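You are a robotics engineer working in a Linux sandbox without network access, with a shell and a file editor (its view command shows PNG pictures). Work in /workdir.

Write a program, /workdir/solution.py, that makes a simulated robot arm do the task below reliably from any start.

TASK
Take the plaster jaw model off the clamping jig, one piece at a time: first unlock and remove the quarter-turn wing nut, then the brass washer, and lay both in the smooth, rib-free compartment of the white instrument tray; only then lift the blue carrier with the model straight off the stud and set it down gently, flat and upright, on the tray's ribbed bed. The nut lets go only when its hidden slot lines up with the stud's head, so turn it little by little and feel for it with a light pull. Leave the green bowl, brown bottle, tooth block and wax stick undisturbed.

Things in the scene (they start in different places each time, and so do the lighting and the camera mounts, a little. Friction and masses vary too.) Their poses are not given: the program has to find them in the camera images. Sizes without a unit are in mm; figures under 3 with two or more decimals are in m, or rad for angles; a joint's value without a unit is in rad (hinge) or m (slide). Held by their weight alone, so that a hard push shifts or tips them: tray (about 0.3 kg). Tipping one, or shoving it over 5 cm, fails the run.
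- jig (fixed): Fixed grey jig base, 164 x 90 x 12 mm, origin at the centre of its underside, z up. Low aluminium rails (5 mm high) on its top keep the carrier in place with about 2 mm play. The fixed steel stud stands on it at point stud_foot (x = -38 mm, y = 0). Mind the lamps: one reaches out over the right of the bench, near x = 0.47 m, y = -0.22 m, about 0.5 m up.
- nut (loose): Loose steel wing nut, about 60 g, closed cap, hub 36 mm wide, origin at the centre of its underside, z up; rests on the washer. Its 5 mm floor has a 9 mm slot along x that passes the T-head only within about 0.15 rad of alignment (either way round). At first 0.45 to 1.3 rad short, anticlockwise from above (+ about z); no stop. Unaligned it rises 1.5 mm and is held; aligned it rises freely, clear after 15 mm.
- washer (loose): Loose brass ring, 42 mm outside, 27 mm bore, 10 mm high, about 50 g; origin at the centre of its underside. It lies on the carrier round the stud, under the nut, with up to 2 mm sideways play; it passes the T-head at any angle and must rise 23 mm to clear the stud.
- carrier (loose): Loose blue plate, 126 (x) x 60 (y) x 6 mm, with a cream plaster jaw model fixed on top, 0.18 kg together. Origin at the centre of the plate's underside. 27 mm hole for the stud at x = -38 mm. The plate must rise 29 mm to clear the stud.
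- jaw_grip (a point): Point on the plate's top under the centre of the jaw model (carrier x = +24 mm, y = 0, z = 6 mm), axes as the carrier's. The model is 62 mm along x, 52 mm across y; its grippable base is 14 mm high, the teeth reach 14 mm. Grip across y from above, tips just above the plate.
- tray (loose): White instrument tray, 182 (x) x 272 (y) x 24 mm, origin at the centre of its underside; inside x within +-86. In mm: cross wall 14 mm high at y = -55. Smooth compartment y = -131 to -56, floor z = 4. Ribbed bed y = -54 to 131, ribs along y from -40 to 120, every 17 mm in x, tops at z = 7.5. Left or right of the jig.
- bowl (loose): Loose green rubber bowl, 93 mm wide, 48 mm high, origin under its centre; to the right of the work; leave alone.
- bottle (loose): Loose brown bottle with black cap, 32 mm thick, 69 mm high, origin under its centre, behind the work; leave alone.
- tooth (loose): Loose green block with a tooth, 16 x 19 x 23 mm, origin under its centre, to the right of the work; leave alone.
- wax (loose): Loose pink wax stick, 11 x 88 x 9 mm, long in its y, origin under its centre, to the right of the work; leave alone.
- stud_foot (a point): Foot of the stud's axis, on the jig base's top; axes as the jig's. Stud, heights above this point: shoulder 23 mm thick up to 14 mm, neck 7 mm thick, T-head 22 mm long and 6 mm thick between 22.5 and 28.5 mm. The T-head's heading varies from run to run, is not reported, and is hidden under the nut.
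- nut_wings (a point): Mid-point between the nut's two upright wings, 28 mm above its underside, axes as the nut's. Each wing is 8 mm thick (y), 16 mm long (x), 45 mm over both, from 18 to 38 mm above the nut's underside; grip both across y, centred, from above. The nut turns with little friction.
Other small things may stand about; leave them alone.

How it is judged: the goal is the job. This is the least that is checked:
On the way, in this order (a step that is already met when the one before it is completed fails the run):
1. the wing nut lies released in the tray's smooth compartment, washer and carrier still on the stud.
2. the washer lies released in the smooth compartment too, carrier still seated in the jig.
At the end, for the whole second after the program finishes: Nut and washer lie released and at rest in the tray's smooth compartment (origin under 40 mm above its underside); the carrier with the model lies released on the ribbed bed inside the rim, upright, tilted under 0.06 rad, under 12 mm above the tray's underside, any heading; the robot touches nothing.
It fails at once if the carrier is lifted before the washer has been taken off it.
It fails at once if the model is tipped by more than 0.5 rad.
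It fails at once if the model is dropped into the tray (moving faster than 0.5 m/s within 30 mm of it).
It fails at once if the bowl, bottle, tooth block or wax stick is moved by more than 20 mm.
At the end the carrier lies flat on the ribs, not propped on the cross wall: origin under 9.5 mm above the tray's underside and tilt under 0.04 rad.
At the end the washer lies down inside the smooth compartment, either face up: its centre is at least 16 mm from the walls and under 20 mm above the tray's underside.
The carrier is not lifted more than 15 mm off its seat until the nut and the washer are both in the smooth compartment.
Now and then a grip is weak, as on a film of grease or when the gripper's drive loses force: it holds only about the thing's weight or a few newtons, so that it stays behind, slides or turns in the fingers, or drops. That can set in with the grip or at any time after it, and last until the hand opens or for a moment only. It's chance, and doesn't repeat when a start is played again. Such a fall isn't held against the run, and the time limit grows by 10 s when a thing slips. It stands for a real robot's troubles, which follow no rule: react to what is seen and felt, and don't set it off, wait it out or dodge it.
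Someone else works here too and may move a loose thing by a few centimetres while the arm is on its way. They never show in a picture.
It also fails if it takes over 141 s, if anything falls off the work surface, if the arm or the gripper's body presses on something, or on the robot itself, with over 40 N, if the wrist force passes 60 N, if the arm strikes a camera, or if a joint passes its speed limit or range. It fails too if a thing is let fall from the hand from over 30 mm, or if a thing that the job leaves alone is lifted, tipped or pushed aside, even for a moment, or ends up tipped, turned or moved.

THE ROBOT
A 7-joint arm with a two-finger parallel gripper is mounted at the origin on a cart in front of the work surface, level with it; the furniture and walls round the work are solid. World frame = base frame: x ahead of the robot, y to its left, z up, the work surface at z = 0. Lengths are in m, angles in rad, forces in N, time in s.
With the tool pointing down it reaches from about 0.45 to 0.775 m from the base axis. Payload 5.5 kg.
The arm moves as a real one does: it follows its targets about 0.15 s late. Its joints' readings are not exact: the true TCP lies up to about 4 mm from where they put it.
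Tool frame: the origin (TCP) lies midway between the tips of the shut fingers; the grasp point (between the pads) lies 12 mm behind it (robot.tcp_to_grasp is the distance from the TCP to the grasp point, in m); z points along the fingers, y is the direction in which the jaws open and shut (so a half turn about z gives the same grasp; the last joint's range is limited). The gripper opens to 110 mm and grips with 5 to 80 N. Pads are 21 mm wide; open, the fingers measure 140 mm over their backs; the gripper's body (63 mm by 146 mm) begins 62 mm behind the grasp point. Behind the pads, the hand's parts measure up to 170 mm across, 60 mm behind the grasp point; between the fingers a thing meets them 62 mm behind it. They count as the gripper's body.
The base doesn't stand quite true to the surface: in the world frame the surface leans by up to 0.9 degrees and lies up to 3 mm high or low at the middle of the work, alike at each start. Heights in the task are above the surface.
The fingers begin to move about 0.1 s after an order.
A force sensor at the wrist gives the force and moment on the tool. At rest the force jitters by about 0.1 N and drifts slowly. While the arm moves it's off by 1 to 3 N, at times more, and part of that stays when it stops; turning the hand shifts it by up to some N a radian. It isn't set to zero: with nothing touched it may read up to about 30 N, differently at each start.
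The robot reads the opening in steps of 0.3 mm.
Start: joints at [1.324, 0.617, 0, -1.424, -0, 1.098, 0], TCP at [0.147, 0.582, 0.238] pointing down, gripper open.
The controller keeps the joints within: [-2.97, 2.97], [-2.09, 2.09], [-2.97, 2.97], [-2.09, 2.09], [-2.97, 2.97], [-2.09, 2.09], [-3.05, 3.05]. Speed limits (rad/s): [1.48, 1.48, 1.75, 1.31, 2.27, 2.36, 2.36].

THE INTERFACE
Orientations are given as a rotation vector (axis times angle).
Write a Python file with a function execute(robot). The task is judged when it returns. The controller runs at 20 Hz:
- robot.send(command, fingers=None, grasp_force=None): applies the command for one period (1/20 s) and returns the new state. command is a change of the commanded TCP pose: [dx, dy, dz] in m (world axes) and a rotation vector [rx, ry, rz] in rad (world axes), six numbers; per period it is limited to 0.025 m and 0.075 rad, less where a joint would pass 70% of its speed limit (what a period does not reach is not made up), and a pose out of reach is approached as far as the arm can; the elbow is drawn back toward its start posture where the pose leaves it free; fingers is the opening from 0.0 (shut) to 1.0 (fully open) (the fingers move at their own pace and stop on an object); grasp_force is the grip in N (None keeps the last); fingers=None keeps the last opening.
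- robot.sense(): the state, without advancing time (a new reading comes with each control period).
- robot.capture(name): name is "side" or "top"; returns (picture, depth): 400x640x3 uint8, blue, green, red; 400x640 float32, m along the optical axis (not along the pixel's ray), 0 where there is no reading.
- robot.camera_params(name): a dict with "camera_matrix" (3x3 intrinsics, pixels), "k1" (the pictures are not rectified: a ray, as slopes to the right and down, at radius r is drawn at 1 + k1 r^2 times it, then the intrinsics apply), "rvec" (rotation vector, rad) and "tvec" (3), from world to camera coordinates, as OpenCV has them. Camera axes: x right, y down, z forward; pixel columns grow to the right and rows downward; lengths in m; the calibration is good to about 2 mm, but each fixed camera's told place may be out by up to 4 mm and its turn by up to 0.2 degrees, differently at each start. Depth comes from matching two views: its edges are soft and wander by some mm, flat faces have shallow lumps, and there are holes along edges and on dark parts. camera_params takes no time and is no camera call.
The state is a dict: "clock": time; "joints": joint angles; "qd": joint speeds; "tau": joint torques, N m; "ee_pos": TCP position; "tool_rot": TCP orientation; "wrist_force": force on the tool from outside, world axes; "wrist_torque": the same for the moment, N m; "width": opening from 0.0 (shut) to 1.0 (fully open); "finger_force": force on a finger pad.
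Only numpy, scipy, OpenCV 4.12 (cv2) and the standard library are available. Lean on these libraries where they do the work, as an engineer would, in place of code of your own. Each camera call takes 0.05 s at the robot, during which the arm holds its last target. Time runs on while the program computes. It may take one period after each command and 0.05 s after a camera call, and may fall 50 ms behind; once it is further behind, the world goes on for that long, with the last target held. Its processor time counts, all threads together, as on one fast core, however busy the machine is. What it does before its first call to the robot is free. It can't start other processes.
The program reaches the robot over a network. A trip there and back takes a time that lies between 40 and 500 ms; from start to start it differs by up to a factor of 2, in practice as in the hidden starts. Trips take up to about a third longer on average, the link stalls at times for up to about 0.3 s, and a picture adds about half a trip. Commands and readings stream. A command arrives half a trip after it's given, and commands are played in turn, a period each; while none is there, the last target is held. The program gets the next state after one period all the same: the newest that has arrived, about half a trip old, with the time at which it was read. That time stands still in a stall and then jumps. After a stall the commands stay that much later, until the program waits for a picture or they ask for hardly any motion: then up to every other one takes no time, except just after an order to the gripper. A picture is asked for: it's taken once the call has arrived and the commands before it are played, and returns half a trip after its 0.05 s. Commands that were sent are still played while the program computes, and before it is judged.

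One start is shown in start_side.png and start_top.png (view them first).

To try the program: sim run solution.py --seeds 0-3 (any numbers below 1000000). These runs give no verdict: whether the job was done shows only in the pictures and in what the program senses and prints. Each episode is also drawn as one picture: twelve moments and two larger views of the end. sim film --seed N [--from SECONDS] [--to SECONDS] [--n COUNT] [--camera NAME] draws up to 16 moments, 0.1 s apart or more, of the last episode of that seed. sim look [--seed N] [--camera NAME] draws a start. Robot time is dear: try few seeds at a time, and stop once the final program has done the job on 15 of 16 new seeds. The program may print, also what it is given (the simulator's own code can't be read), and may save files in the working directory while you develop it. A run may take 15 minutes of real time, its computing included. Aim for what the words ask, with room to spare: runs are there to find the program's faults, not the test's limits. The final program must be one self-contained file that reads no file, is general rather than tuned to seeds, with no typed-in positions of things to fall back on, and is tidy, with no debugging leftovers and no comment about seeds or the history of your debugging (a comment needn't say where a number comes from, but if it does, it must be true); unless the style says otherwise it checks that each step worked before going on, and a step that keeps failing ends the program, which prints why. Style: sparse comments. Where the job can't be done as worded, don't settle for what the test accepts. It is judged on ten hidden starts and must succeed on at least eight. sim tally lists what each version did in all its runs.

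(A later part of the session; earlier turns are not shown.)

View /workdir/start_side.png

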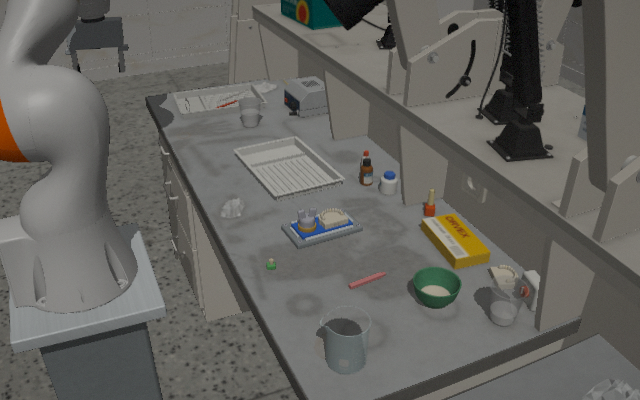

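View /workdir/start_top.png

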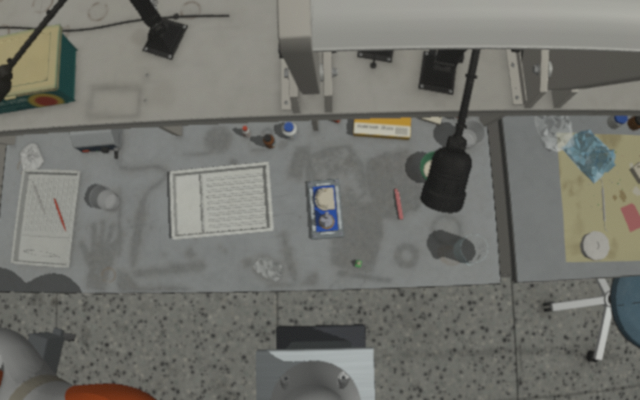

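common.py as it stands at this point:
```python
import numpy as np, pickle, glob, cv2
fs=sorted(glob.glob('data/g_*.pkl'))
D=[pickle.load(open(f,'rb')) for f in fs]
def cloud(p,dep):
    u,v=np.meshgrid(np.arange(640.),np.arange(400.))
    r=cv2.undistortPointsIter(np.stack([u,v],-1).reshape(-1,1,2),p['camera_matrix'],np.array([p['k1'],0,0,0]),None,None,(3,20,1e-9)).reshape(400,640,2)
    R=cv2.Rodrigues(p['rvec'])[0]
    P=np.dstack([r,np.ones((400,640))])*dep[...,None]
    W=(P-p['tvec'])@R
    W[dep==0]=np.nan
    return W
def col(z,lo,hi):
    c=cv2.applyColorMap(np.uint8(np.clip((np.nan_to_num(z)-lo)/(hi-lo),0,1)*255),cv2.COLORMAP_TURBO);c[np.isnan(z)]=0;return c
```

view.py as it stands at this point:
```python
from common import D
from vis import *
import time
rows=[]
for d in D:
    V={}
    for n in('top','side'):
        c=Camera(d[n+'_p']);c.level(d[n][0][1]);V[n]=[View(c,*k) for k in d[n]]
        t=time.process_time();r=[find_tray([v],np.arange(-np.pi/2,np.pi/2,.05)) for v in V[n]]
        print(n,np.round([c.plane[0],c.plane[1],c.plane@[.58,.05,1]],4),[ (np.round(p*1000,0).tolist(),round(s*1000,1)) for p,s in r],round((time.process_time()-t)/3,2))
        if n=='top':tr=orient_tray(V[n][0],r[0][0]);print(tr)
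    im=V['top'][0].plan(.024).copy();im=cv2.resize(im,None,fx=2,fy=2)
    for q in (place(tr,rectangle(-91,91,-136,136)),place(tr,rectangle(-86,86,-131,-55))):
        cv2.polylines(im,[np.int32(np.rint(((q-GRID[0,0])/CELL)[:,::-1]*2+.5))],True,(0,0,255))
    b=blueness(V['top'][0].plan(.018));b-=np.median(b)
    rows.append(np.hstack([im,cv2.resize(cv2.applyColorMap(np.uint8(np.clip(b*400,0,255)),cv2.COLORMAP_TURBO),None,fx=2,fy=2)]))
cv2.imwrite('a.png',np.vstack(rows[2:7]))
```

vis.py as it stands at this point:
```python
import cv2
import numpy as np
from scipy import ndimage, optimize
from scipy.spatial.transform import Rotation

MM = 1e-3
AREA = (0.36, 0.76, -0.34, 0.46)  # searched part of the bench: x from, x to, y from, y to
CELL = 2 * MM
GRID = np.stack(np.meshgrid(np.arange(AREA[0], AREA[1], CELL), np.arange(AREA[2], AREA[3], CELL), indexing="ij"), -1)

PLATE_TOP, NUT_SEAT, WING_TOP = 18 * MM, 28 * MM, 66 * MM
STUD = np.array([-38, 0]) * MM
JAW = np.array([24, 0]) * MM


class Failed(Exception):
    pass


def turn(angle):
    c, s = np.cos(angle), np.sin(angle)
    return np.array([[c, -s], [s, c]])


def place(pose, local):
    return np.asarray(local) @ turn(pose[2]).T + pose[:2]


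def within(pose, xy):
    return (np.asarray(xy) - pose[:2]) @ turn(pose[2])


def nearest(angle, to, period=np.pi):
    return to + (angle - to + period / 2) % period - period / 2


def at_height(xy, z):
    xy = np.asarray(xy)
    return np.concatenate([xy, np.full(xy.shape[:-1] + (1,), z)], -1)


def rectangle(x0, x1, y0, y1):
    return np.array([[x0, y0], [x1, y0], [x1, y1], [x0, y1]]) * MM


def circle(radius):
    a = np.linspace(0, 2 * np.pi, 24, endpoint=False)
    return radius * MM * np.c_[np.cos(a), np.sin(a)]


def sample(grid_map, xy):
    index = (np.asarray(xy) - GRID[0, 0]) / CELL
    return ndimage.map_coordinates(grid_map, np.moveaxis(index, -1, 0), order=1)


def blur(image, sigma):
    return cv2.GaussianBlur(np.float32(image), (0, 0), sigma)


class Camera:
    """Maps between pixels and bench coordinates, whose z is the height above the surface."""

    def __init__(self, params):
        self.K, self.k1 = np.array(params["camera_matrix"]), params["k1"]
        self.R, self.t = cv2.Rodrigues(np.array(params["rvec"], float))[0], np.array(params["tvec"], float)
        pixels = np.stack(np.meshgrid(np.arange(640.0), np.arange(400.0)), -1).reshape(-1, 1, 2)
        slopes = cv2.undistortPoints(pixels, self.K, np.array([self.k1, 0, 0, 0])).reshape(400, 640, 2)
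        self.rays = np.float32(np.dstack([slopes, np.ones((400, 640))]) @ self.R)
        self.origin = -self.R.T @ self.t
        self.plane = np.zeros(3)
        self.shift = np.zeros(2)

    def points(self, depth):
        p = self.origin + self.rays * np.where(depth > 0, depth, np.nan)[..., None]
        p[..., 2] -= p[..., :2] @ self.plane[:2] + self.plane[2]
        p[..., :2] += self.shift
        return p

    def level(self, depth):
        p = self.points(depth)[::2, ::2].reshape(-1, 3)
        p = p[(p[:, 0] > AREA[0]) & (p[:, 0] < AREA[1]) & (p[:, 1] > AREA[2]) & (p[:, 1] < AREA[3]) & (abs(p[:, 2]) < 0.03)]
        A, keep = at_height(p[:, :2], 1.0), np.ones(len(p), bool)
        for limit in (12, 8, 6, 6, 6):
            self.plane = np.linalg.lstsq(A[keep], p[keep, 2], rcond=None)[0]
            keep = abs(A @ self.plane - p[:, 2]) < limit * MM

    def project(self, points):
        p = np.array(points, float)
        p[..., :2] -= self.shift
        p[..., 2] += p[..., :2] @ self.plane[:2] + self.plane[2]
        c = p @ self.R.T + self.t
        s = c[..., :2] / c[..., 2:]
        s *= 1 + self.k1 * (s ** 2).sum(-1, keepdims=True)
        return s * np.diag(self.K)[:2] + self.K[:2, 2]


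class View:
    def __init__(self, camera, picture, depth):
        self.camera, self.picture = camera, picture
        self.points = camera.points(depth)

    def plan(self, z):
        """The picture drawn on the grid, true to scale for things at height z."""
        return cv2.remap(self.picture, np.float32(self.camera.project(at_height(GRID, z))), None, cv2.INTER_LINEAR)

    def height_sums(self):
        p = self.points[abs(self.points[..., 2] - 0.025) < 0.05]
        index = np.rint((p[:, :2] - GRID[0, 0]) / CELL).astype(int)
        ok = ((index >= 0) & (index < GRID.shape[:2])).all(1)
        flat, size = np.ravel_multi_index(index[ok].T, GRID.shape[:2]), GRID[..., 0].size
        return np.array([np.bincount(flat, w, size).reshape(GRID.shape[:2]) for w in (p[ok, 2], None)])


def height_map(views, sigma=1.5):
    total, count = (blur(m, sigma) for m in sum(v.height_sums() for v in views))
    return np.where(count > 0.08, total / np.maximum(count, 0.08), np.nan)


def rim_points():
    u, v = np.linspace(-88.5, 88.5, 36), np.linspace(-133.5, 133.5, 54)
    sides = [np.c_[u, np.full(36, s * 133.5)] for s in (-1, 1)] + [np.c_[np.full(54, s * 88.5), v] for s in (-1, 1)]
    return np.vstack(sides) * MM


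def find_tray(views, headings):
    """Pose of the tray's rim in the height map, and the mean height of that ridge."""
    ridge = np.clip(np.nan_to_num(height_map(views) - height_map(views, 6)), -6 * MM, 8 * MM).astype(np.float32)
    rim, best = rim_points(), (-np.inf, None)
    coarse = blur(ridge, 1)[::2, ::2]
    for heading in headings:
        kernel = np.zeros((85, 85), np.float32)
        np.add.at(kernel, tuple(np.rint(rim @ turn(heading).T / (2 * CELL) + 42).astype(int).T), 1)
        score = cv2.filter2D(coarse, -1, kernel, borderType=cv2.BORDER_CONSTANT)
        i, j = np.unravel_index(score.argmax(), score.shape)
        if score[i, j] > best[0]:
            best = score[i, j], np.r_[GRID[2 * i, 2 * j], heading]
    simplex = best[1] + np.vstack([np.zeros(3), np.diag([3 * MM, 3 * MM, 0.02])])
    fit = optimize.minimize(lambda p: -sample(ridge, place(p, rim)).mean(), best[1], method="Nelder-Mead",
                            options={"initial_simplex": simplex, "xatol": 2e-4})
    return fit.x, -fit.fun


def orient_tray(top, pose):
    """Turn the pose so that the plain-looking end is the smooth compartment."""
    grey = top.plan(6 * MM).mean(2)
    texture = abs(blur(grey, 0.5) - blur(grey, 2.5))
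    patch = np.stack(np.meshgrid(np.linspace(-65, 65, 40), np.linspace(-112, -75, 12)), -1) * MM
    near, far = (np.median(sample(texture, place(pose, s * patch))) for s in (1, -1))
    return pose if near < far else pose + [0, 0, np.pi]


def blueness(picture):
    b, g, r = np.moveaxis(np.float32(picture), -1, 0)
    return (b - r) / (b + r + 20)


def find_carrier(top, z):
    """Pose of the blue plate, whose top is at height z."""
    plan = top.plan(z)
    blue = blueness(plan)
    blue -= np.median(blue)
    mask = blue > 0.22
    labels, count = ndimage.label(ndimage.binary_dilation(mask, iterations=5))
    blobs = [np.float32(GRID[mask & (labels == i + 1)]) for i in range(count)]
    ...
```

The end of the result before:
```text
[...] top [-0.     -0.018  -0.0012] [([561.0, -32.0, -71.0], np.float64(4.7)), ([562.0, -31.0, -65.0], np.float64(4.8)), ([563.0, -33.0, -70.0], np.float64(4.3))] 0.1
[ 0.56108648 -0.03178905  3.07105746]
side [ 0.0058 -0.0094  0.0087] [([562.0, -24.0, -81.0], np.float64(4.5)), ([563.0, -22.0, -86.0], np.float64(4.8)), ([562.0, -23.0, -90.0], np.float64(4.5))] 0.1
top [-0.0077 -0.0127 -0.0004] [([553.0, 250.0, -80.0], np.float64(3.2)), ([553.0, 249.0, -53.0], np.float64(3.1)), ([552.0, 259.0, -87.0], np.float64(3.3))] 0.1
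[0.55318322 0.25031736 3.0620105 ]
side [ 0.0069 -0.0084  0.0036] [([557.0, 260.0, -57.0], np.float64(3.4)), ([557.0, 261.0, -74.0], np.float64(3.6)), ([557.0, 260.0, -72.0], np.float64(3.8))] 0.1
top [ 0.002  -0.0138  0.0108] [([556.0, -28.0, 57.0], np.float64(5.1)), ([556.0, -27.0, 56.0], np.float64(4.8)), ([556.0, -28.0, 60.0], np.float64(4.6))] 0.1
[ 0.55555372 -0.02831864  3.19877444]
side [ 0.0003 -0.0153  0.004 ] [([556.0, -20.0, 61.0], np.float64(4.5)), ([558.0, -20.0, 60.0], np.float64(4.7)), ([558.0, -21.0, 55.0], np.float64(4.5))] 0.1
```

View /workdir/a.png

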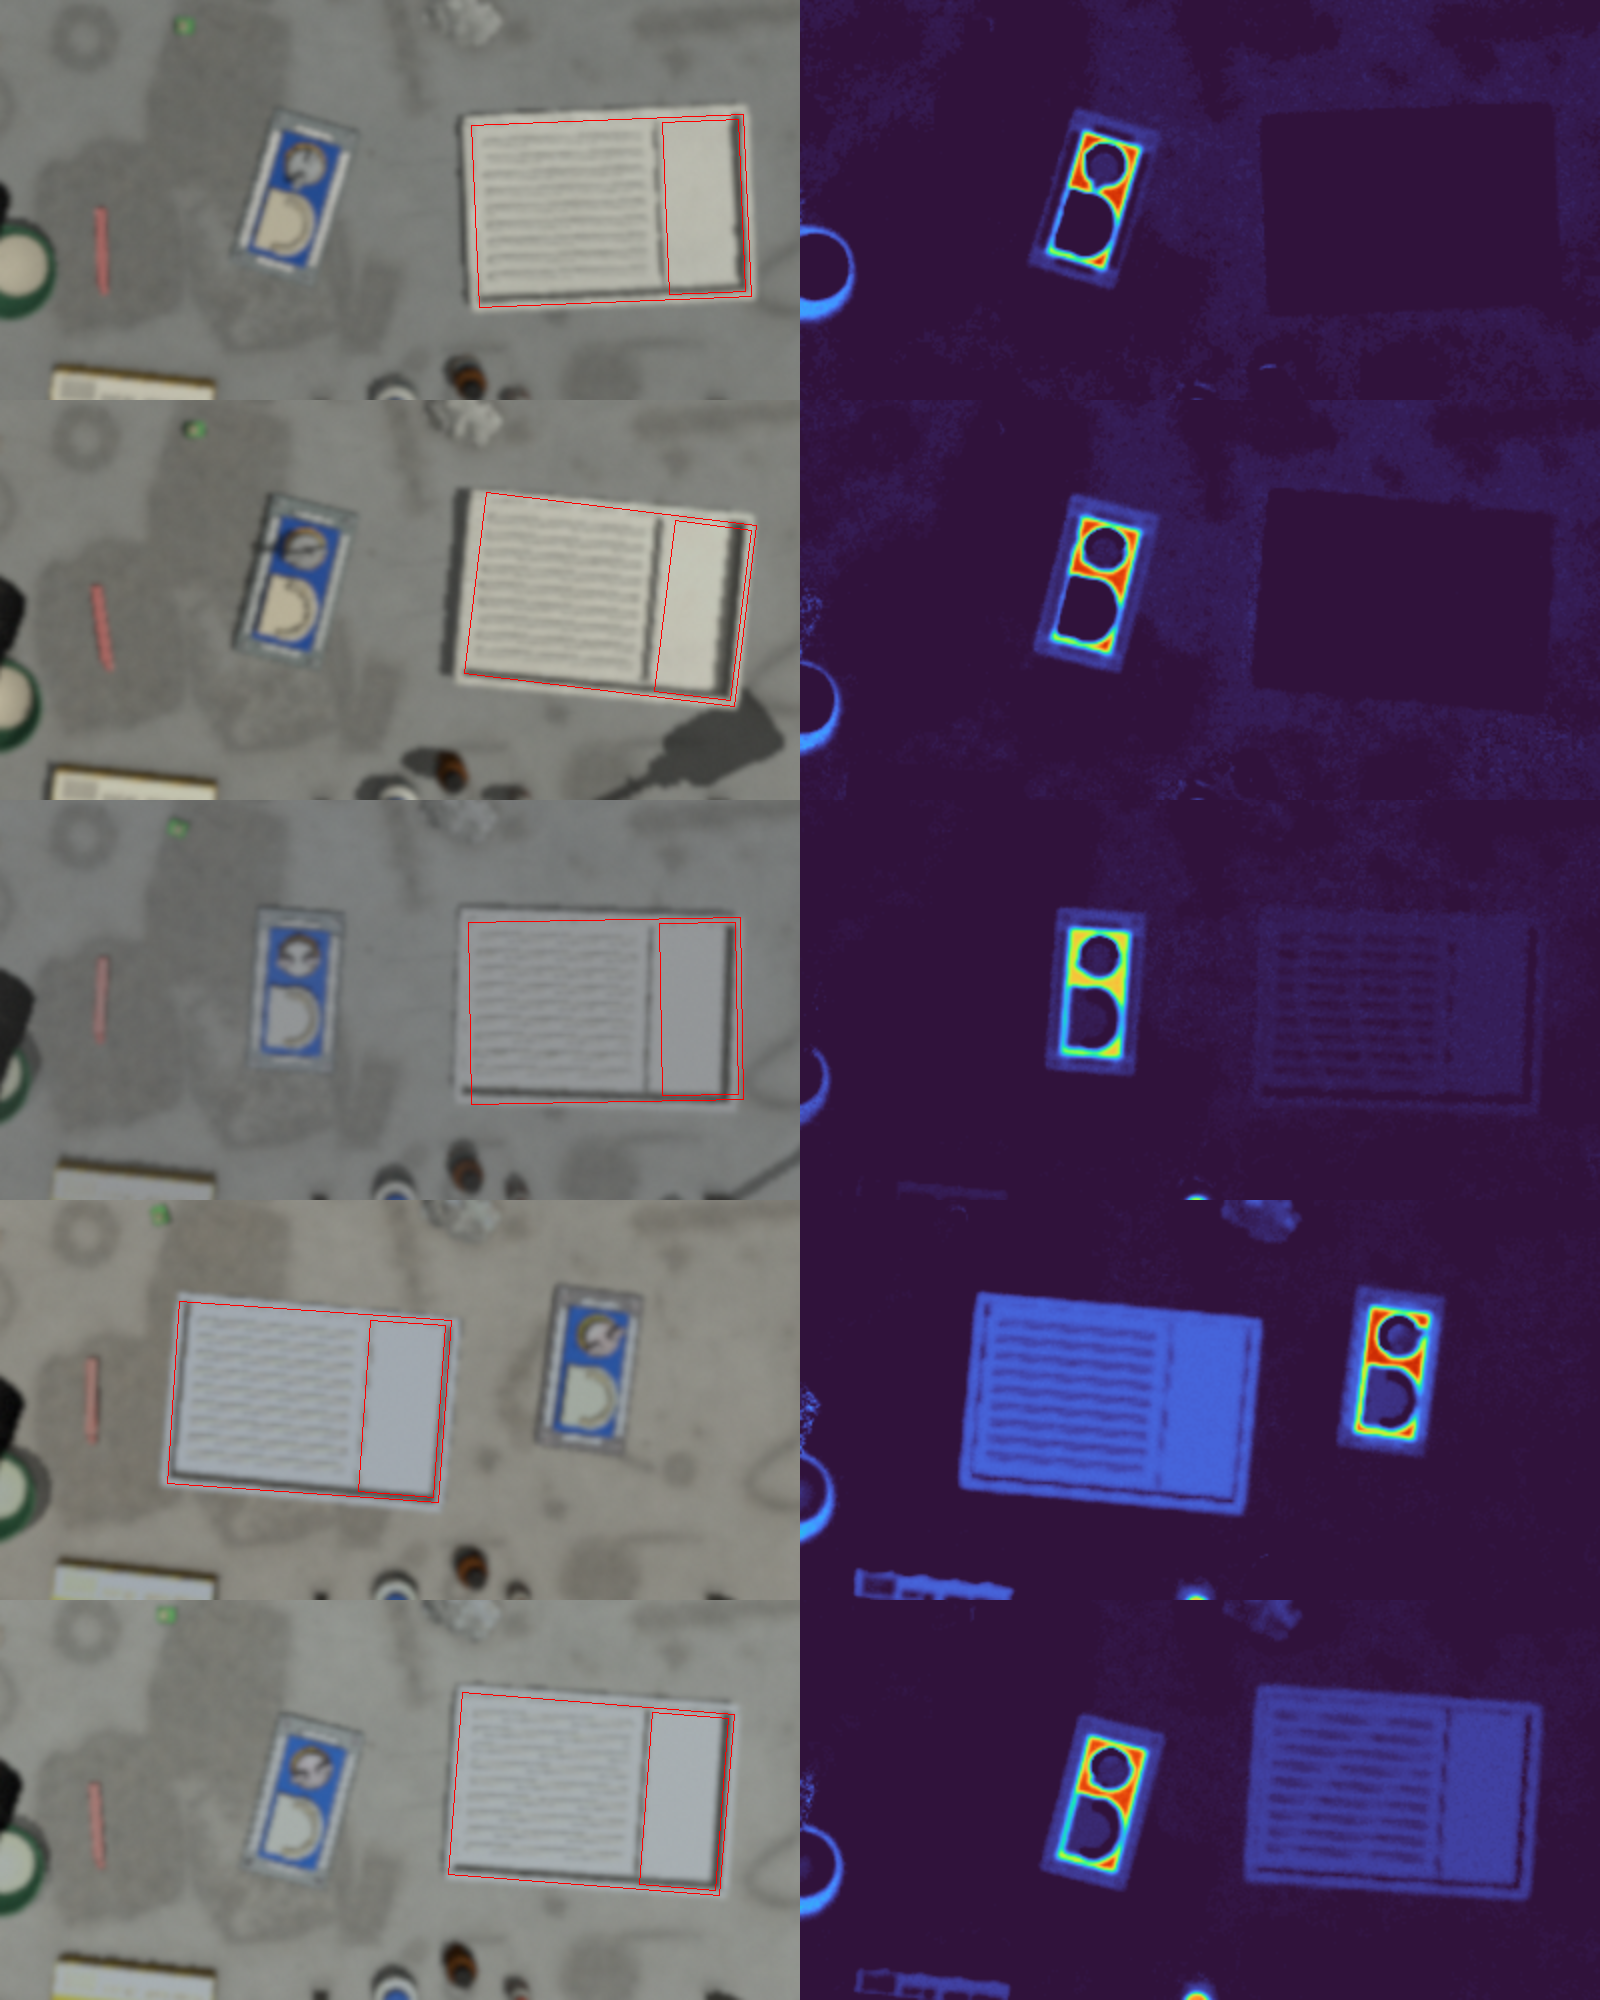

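```bash
cd /workdir; python3 - <<'E'
s=open('vis.py').read()
s=s[:s.index('def rim_points')]+'''def outline(half_x, half_y, step=4):
    u, v = (np.linspace(-h, h, int(2 * h / step)) for h in (half_x, half_y))
    sides = [np.c_[u, 0 * u + s * half_y] for s in (-1, 1)] + [np.c_[0 * v + s * half_x, v] for s in (-1, 1)]
    return np.vstack(sides) * MM


RIM = outline(91, 136)


def climb(score, pose):
    simplex = pose + np.vstack([np.zeros(3), np.diag([2 * MM, 2 * MM, 0.015])])
    fit = optimize.minimize(lambda p: -score(p), pose, method="Nelder-Mead", options={"initial_simplex": simplex, "xatol": 3e-4})
    return fit.x, -fit.fun


def rim_evidence(view):
    """A map that is high on narrow ridges that are both raised and bright."""
    height = height_map([view])
    raised = np.clip(np.nan_to_num(height - height_map([view], 6)) / (6 * MM), -1, 1)
    light = np.log(view.plan(24 * MM).mean(2) + 10)
    bright = np.clip((blur(light, 0.8) - blur(light, 3)) / 0.08, -1, 1)
    return np.float32(0.5 * raised + bright) * view.open_to(24 * MM)


def find_tray(views, headings):
    evidence = np.mean([rim_evidence(v) for v in views], 0)
    coarse, best = blur(evidence, 1)[::2, ::2], (-np.inf, None)
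    for heading in headings:
        kernel = np.zeros((87, 87), np.float32)
        np.add.at(kernel, tuple(np.rint(RIM @ turn(heading).T / (2 * CELL) + 43).astype(int).T), 1)
        score = cv2.filter2D(coarse, -1, kernel, borderType=cv2.BORDER_CONSTANT)
        i, j = np.unravel_index(score.argmax(), score.shape)
        if score[i, j] > best[0]:
            best = score[i, j], np.r_[GRID[2 * i, 2 * j], heading]
    return climb(lambda p: sample(evidence, place(p, RIM)).mean(), best[1])


'''+s[s.index('def orient_tray'):s.index('def find_carrier')]+'''def find_carrier(view, z):
    """Pose of the blue plate, whose top is at height z, or None."""
    blue = blueness(view.plan(z))
    blue = np.clip(blue - np.median(blue) - 0.1, 0, None)
    mask = blue > 0.12
    labels, count = ndimage.label(ndimage.binary_dilation(mask, iterations=6))
    best, found = 0, None
    for i in range(count):
        xy = GRID[mask & (labels == i + 1)]
        corners = cv2.boxPoints(cv2.minAreaRect(np.float32(xy))).astype(float)
        short, long = sorted(np.diff(corners[:3], axis=0), key=np.linalg.norm)
        if 0.10 < np.linalg.norm(long) < 0.15 and 0.04 < np.linalg.norm(short) < 0.08 and len(xy) > best:
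            pose = np.r_[corners.mean(0), np.arctan2(long[1], long[0])]
            pose[2] += np.pi * (within(pose, xy)[:, 0].mean() > 0)  # more blue shows at the hole's end
            best, found = len(xy), pose
    if found is None:
        return None
    inner, outer = outline(61, 28, 2), outline(65, 32, 2)
    return climb(lambda p: sample(blue, place(p, inner)).mean() - sample(blue, place(p, outer)).mean(), found)[0]


def wing_misfit(view, carrier, headings, zoom=3, half=17, reach=6):
    """For each heading, how badly a flat-shaded drawing of the nut on its seat explains the picture."""
    camera, stud = view.camera, place(carrier, STUD)
    middle = np.rint(camera.project(np.r_[stud, 42 * MM])).astype(int)
    size = 2 * (half + reach) + 1
    patch = cv2.getRectSubPix(view.picture, (size, size), tuple(map(float, middle)))
    patch = np.log(cv2.resize(np.float32(patch), None, fx=zoom, fy=zoom, interpolation=cv2.INTER_LINEAR) + 10)
    patch -= patch.mean((0, 1))

    def paint(labels, label, *rings):
        pixels = (camera.project(np.vstack([at_height(xy, z * MM) for xy, z in rings])) - middle + half + 0.5) * zoom - 0.5
        cv2.fillConvexPoly(labels, cv2.convexHull(np.int32(pixels * 16)), label, shift=4)

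    base = np.zeros(((2 * half + 1) * zoom,) * 2, np.uint8)
    paint(base, 1, (place(carrier, rectangle(-82, 82, -45, 45)), 12))
    for rail in (rectangle(-60, 60, 32, 38), rectangle(-60, 60, -38, -32), rectangle(-71, -65, -18, 18)):
        paint(base, 2, (place(carrier, rail), 12), (place(carrier, rail), 17))
    paint(base, 3, (place(carrier, rectangle(-63, 63, -30, 30)), 18))
    model = place(carrier, JAW + circle(1) * [31, 26])
    paint(base, 4, (model, 18), (model, 34))
    paint(base, 5, (stud + circle(21), 18), (stud + circle(21), 28))
    paint(base, 6, (stud + circle(18), 28), (stud + circle(18), 46))
    paint(base, 7, (stud + circle(18), 46))
    squares = cv2.matchTemplate((patch ** 2).sum(2), np.ones(base.shape, np.float32), cv2.TM_CCORR)
    channels, misfit = cv2.split(patch), []
    for heading in headings:
        labels = base.copy()
        wings = [place(np.r_[stud, heading + a], rectangle(6.5, 22.5, -4, 4)) for a in (0, np.pi)]
        for wing in sorted(wings, key=lambda w: -np.linalg.norm(w.mean(0) - camera.origin[:2])):
            paint(labels, 8, (wing, 46), (wing, 66))
            paint(labels, 9, (wing, 66))
        left = squares.copy()
        for label in np.unique(labels):
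            mask = np.float32(labels == label)
            left -= sum(cv2.matchTemplate(c, mask, cv2.TM_CCORR) ** 2 for c in channels) / mask.sum()
        misfit.append(left.min())
    return np.log(misfit)
'''
s=s.replace('''    def height_sums''','''    def open_to(self, z):
        """Grid cells at height z that nothing tall hides."""
        tall = cv2.dilate(cv2.morphologyEx(np.uint8(~(self.points[..., 2] < z + 0.03)), cv2.MORPH_OPEN, np.ones((3, 3))), np.ones((7, 7)))
        return cv2.remap(tall, np.float32(self.camera.project(at_height(GRID, z))), None, cv2.INTER_NEAREST, borderValue=1) == 0

    def height_sums''')
open('vis.py','w').write(s)
E
cat > view.py <<'E'
from common import D
from vis import *
import time
rows=[];H=np.arange(32)*np.pi/32;pics=[]
for d in D:
    V={}
    for n in('top','side'):
        c=Camera(d[n+'_p']);c.level(d[n][0][1]);V[n]=[View(c,*k) for k in d[n]]
        t=time.process_time();r=[find_tray([v],np.arange(-np.pi/2,np.pi/2,.04)) for v in V[n]]
        print(n,[ (np.round(p*1000,0).tolist(),round(float(s),2)) for p,s in r],round((time.process_time()-t)/3,2))
        tr=orient_tray(V['top'][0],r[0][0])
        if n=='top':ca=find_carrier(V[n][0],.018);tt=tr
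        else: c.shift=tt[:2]-tr[:2];tr[:2]=tt[:2];V[n]=[View(c,*k) for k in d[n]]
        print('   car',find_carrier(V[n][0],.018),find_carrier(V[n][1],.018))
        t=time.process_time();m=wing_misfit(V[n][0],ca,H);print('   wing',H[m.argmin()].round(2),H[wing_misfit(V[n][1],ca,H).argmin()].round(2),np.int32((m-m.min())*100).tolist(),(time.process_time()-t)/2)
        im=V[n][0].plan(.024).copy();im=cv2.resize(im,None,fx=2,fy=2)
        for q in (place(tr,rectangle(-91,91,-136,136)),place(tr,rectangle(-86,86,-131,-55)),place(ca,rectangle(-63,63,-30,30))):
            cv2.polylines(im,[np.int32(np.rint(((q-GRID[0,0])/CELL)[:,::-1]*2+.5))],True,(0,0,255))
        rows.append(im)
        mid=np.int32(c.project(np.r_[place(ca,STUD),.04]));p=cv2.resize(V[n][0].picture[mid[1]-20:mid[1]+20,mid[0]-20:mid[0]+20],None,fx=10,fy=10,interpolation=2)
        q=(c.project(at_height(place(np.r_[place(ca,STUD),H[m.argmin()]],rectangle(-22,22,-4,4)),.066))-mid+20.5)*10
        cv2.polylines(p,[np.int32(q)],True,(0,0,255));pics.append(p)
cv2.imwrite('a.png',np.vstack([np.hstack(rows[i:i+2]) for i in range(4,14,2)]))
cv2.imwrite('b.png',np.vstack([np.hstack(pics[i:i+4]) for i in range(0,16,4)]))
E
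python3 view.py
```

View /workdir/a.png

View /workdir/b.png

```text
top [([547.0, -21.0, -18.0], 1.34), ([547.0, -21.0, -18.0], 1.34), ([547.0, -21.0, -17.0], 1.35)] 0.14
   car [0.53952524 0.25622068 0.2654411 ] [0.53951806 0.25621388 0.26552602]
   wing 2.65 2.65 [4, 6, 7, 9, 11, 11, 13, 13, 13, 12, 11, 11, 12, 11, 11, 10, 9, 8, 7, 6, 5, 4, 4, 3, 3, 2, 0, 0, 0, 2, 2, 3] 0.7200321449999999
side [([555.0, -24.0, -3.0], 0.96), ([555.0, -26.0, -23.0], 0.97), ([555.0, -24.0, -11.0], 0.99)] 0.14
   car [0.53844289 0.25550389 0.24913652] [0.53853455 0.25546801 0.25026285]
   wing 2.65 2.65 [3, 3, 3, 4, 5, 6, 8, 9, 9, 9, 9, 9, 8, 8, 9, 9, 10, 9, 9, 7, 5, 3, 2, 1, 0, 0, 0, 0, 0, 0, 1, 2] 0.71211552
top [([534.0, -51.0, -68.0], 1.01), ([534.0, -51.0, -68.0], 0.99), ([534.0, -51.0, -68.0], 1.04)] 0.13
   car [0.53392396 0.24997993 0.04404652] [0.53391357 0.24998035 0.04395946]
   wing 2.55 2.55 [9, 11, 13, 15, 15, 16, 16, 16, 15, 14, 12, 12, 13, 13, 13, 12, 12, 11, 10, 8, 7, 5, 4, 3, 2, 0, 0, 1, 3, 4, 6, 7] 0.7374377599999997
side [([537.0, -47.0, -68.0], 1.17), ([537.0, -47.0, -68.0], 1.14), ([537.0, -47.0, -68.0], 1.15)] 0.15
   car [0.53286025 0.24859086 0.02981864] [0.53283897 0.24856158 0.03052402]
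   wing 2.36 2.36 [7, 7, 8, 9, 10, 13, 15, 17, 18, 18, 18, 18, 17, 17, 18, 19, 18, 17, 15, 11, 6, 3, 1, 0, 0, 0, 1, 2, 3, 4, 5, 6] 0.7043705145000003
top [([568.0, 269.0, 42.0], 1.2), ([568.0, 269.0, 41.0], 1.19), ([568.0, 269.0, 41.0], 1.19)] 0.13
   car None None
Traceback (most recent call last):
  File "/workdir/view.py", line 15, in <module>
    t=time.process_time();m=wing_misfit(V[n][0],ca,H);print('   wing',H[m.argmin()].round(2),H[wing_misfit(V[n][1],ca,H).argmin()].round(2),np.int32((m-m.min())*100).tolist(),(time.process_time()-t)/2)
                            ~~~~~~~~~~~^^^^^^^^^^^^^^
  File "/workdir/vis.py", line 198, in wing_misfit
    camera, stud = view.camera, place(carrier, STUD)
                                ~~~~~^^^^^^^^^^^^^^^
  File "/workdir/vis.py", line 26, in place
    return np.asarray(local) @ turn(pose[2]).T + pose[:2]
                                    ~~~~^^^
TypeError: 'NoneType' object is not subscriptable
```

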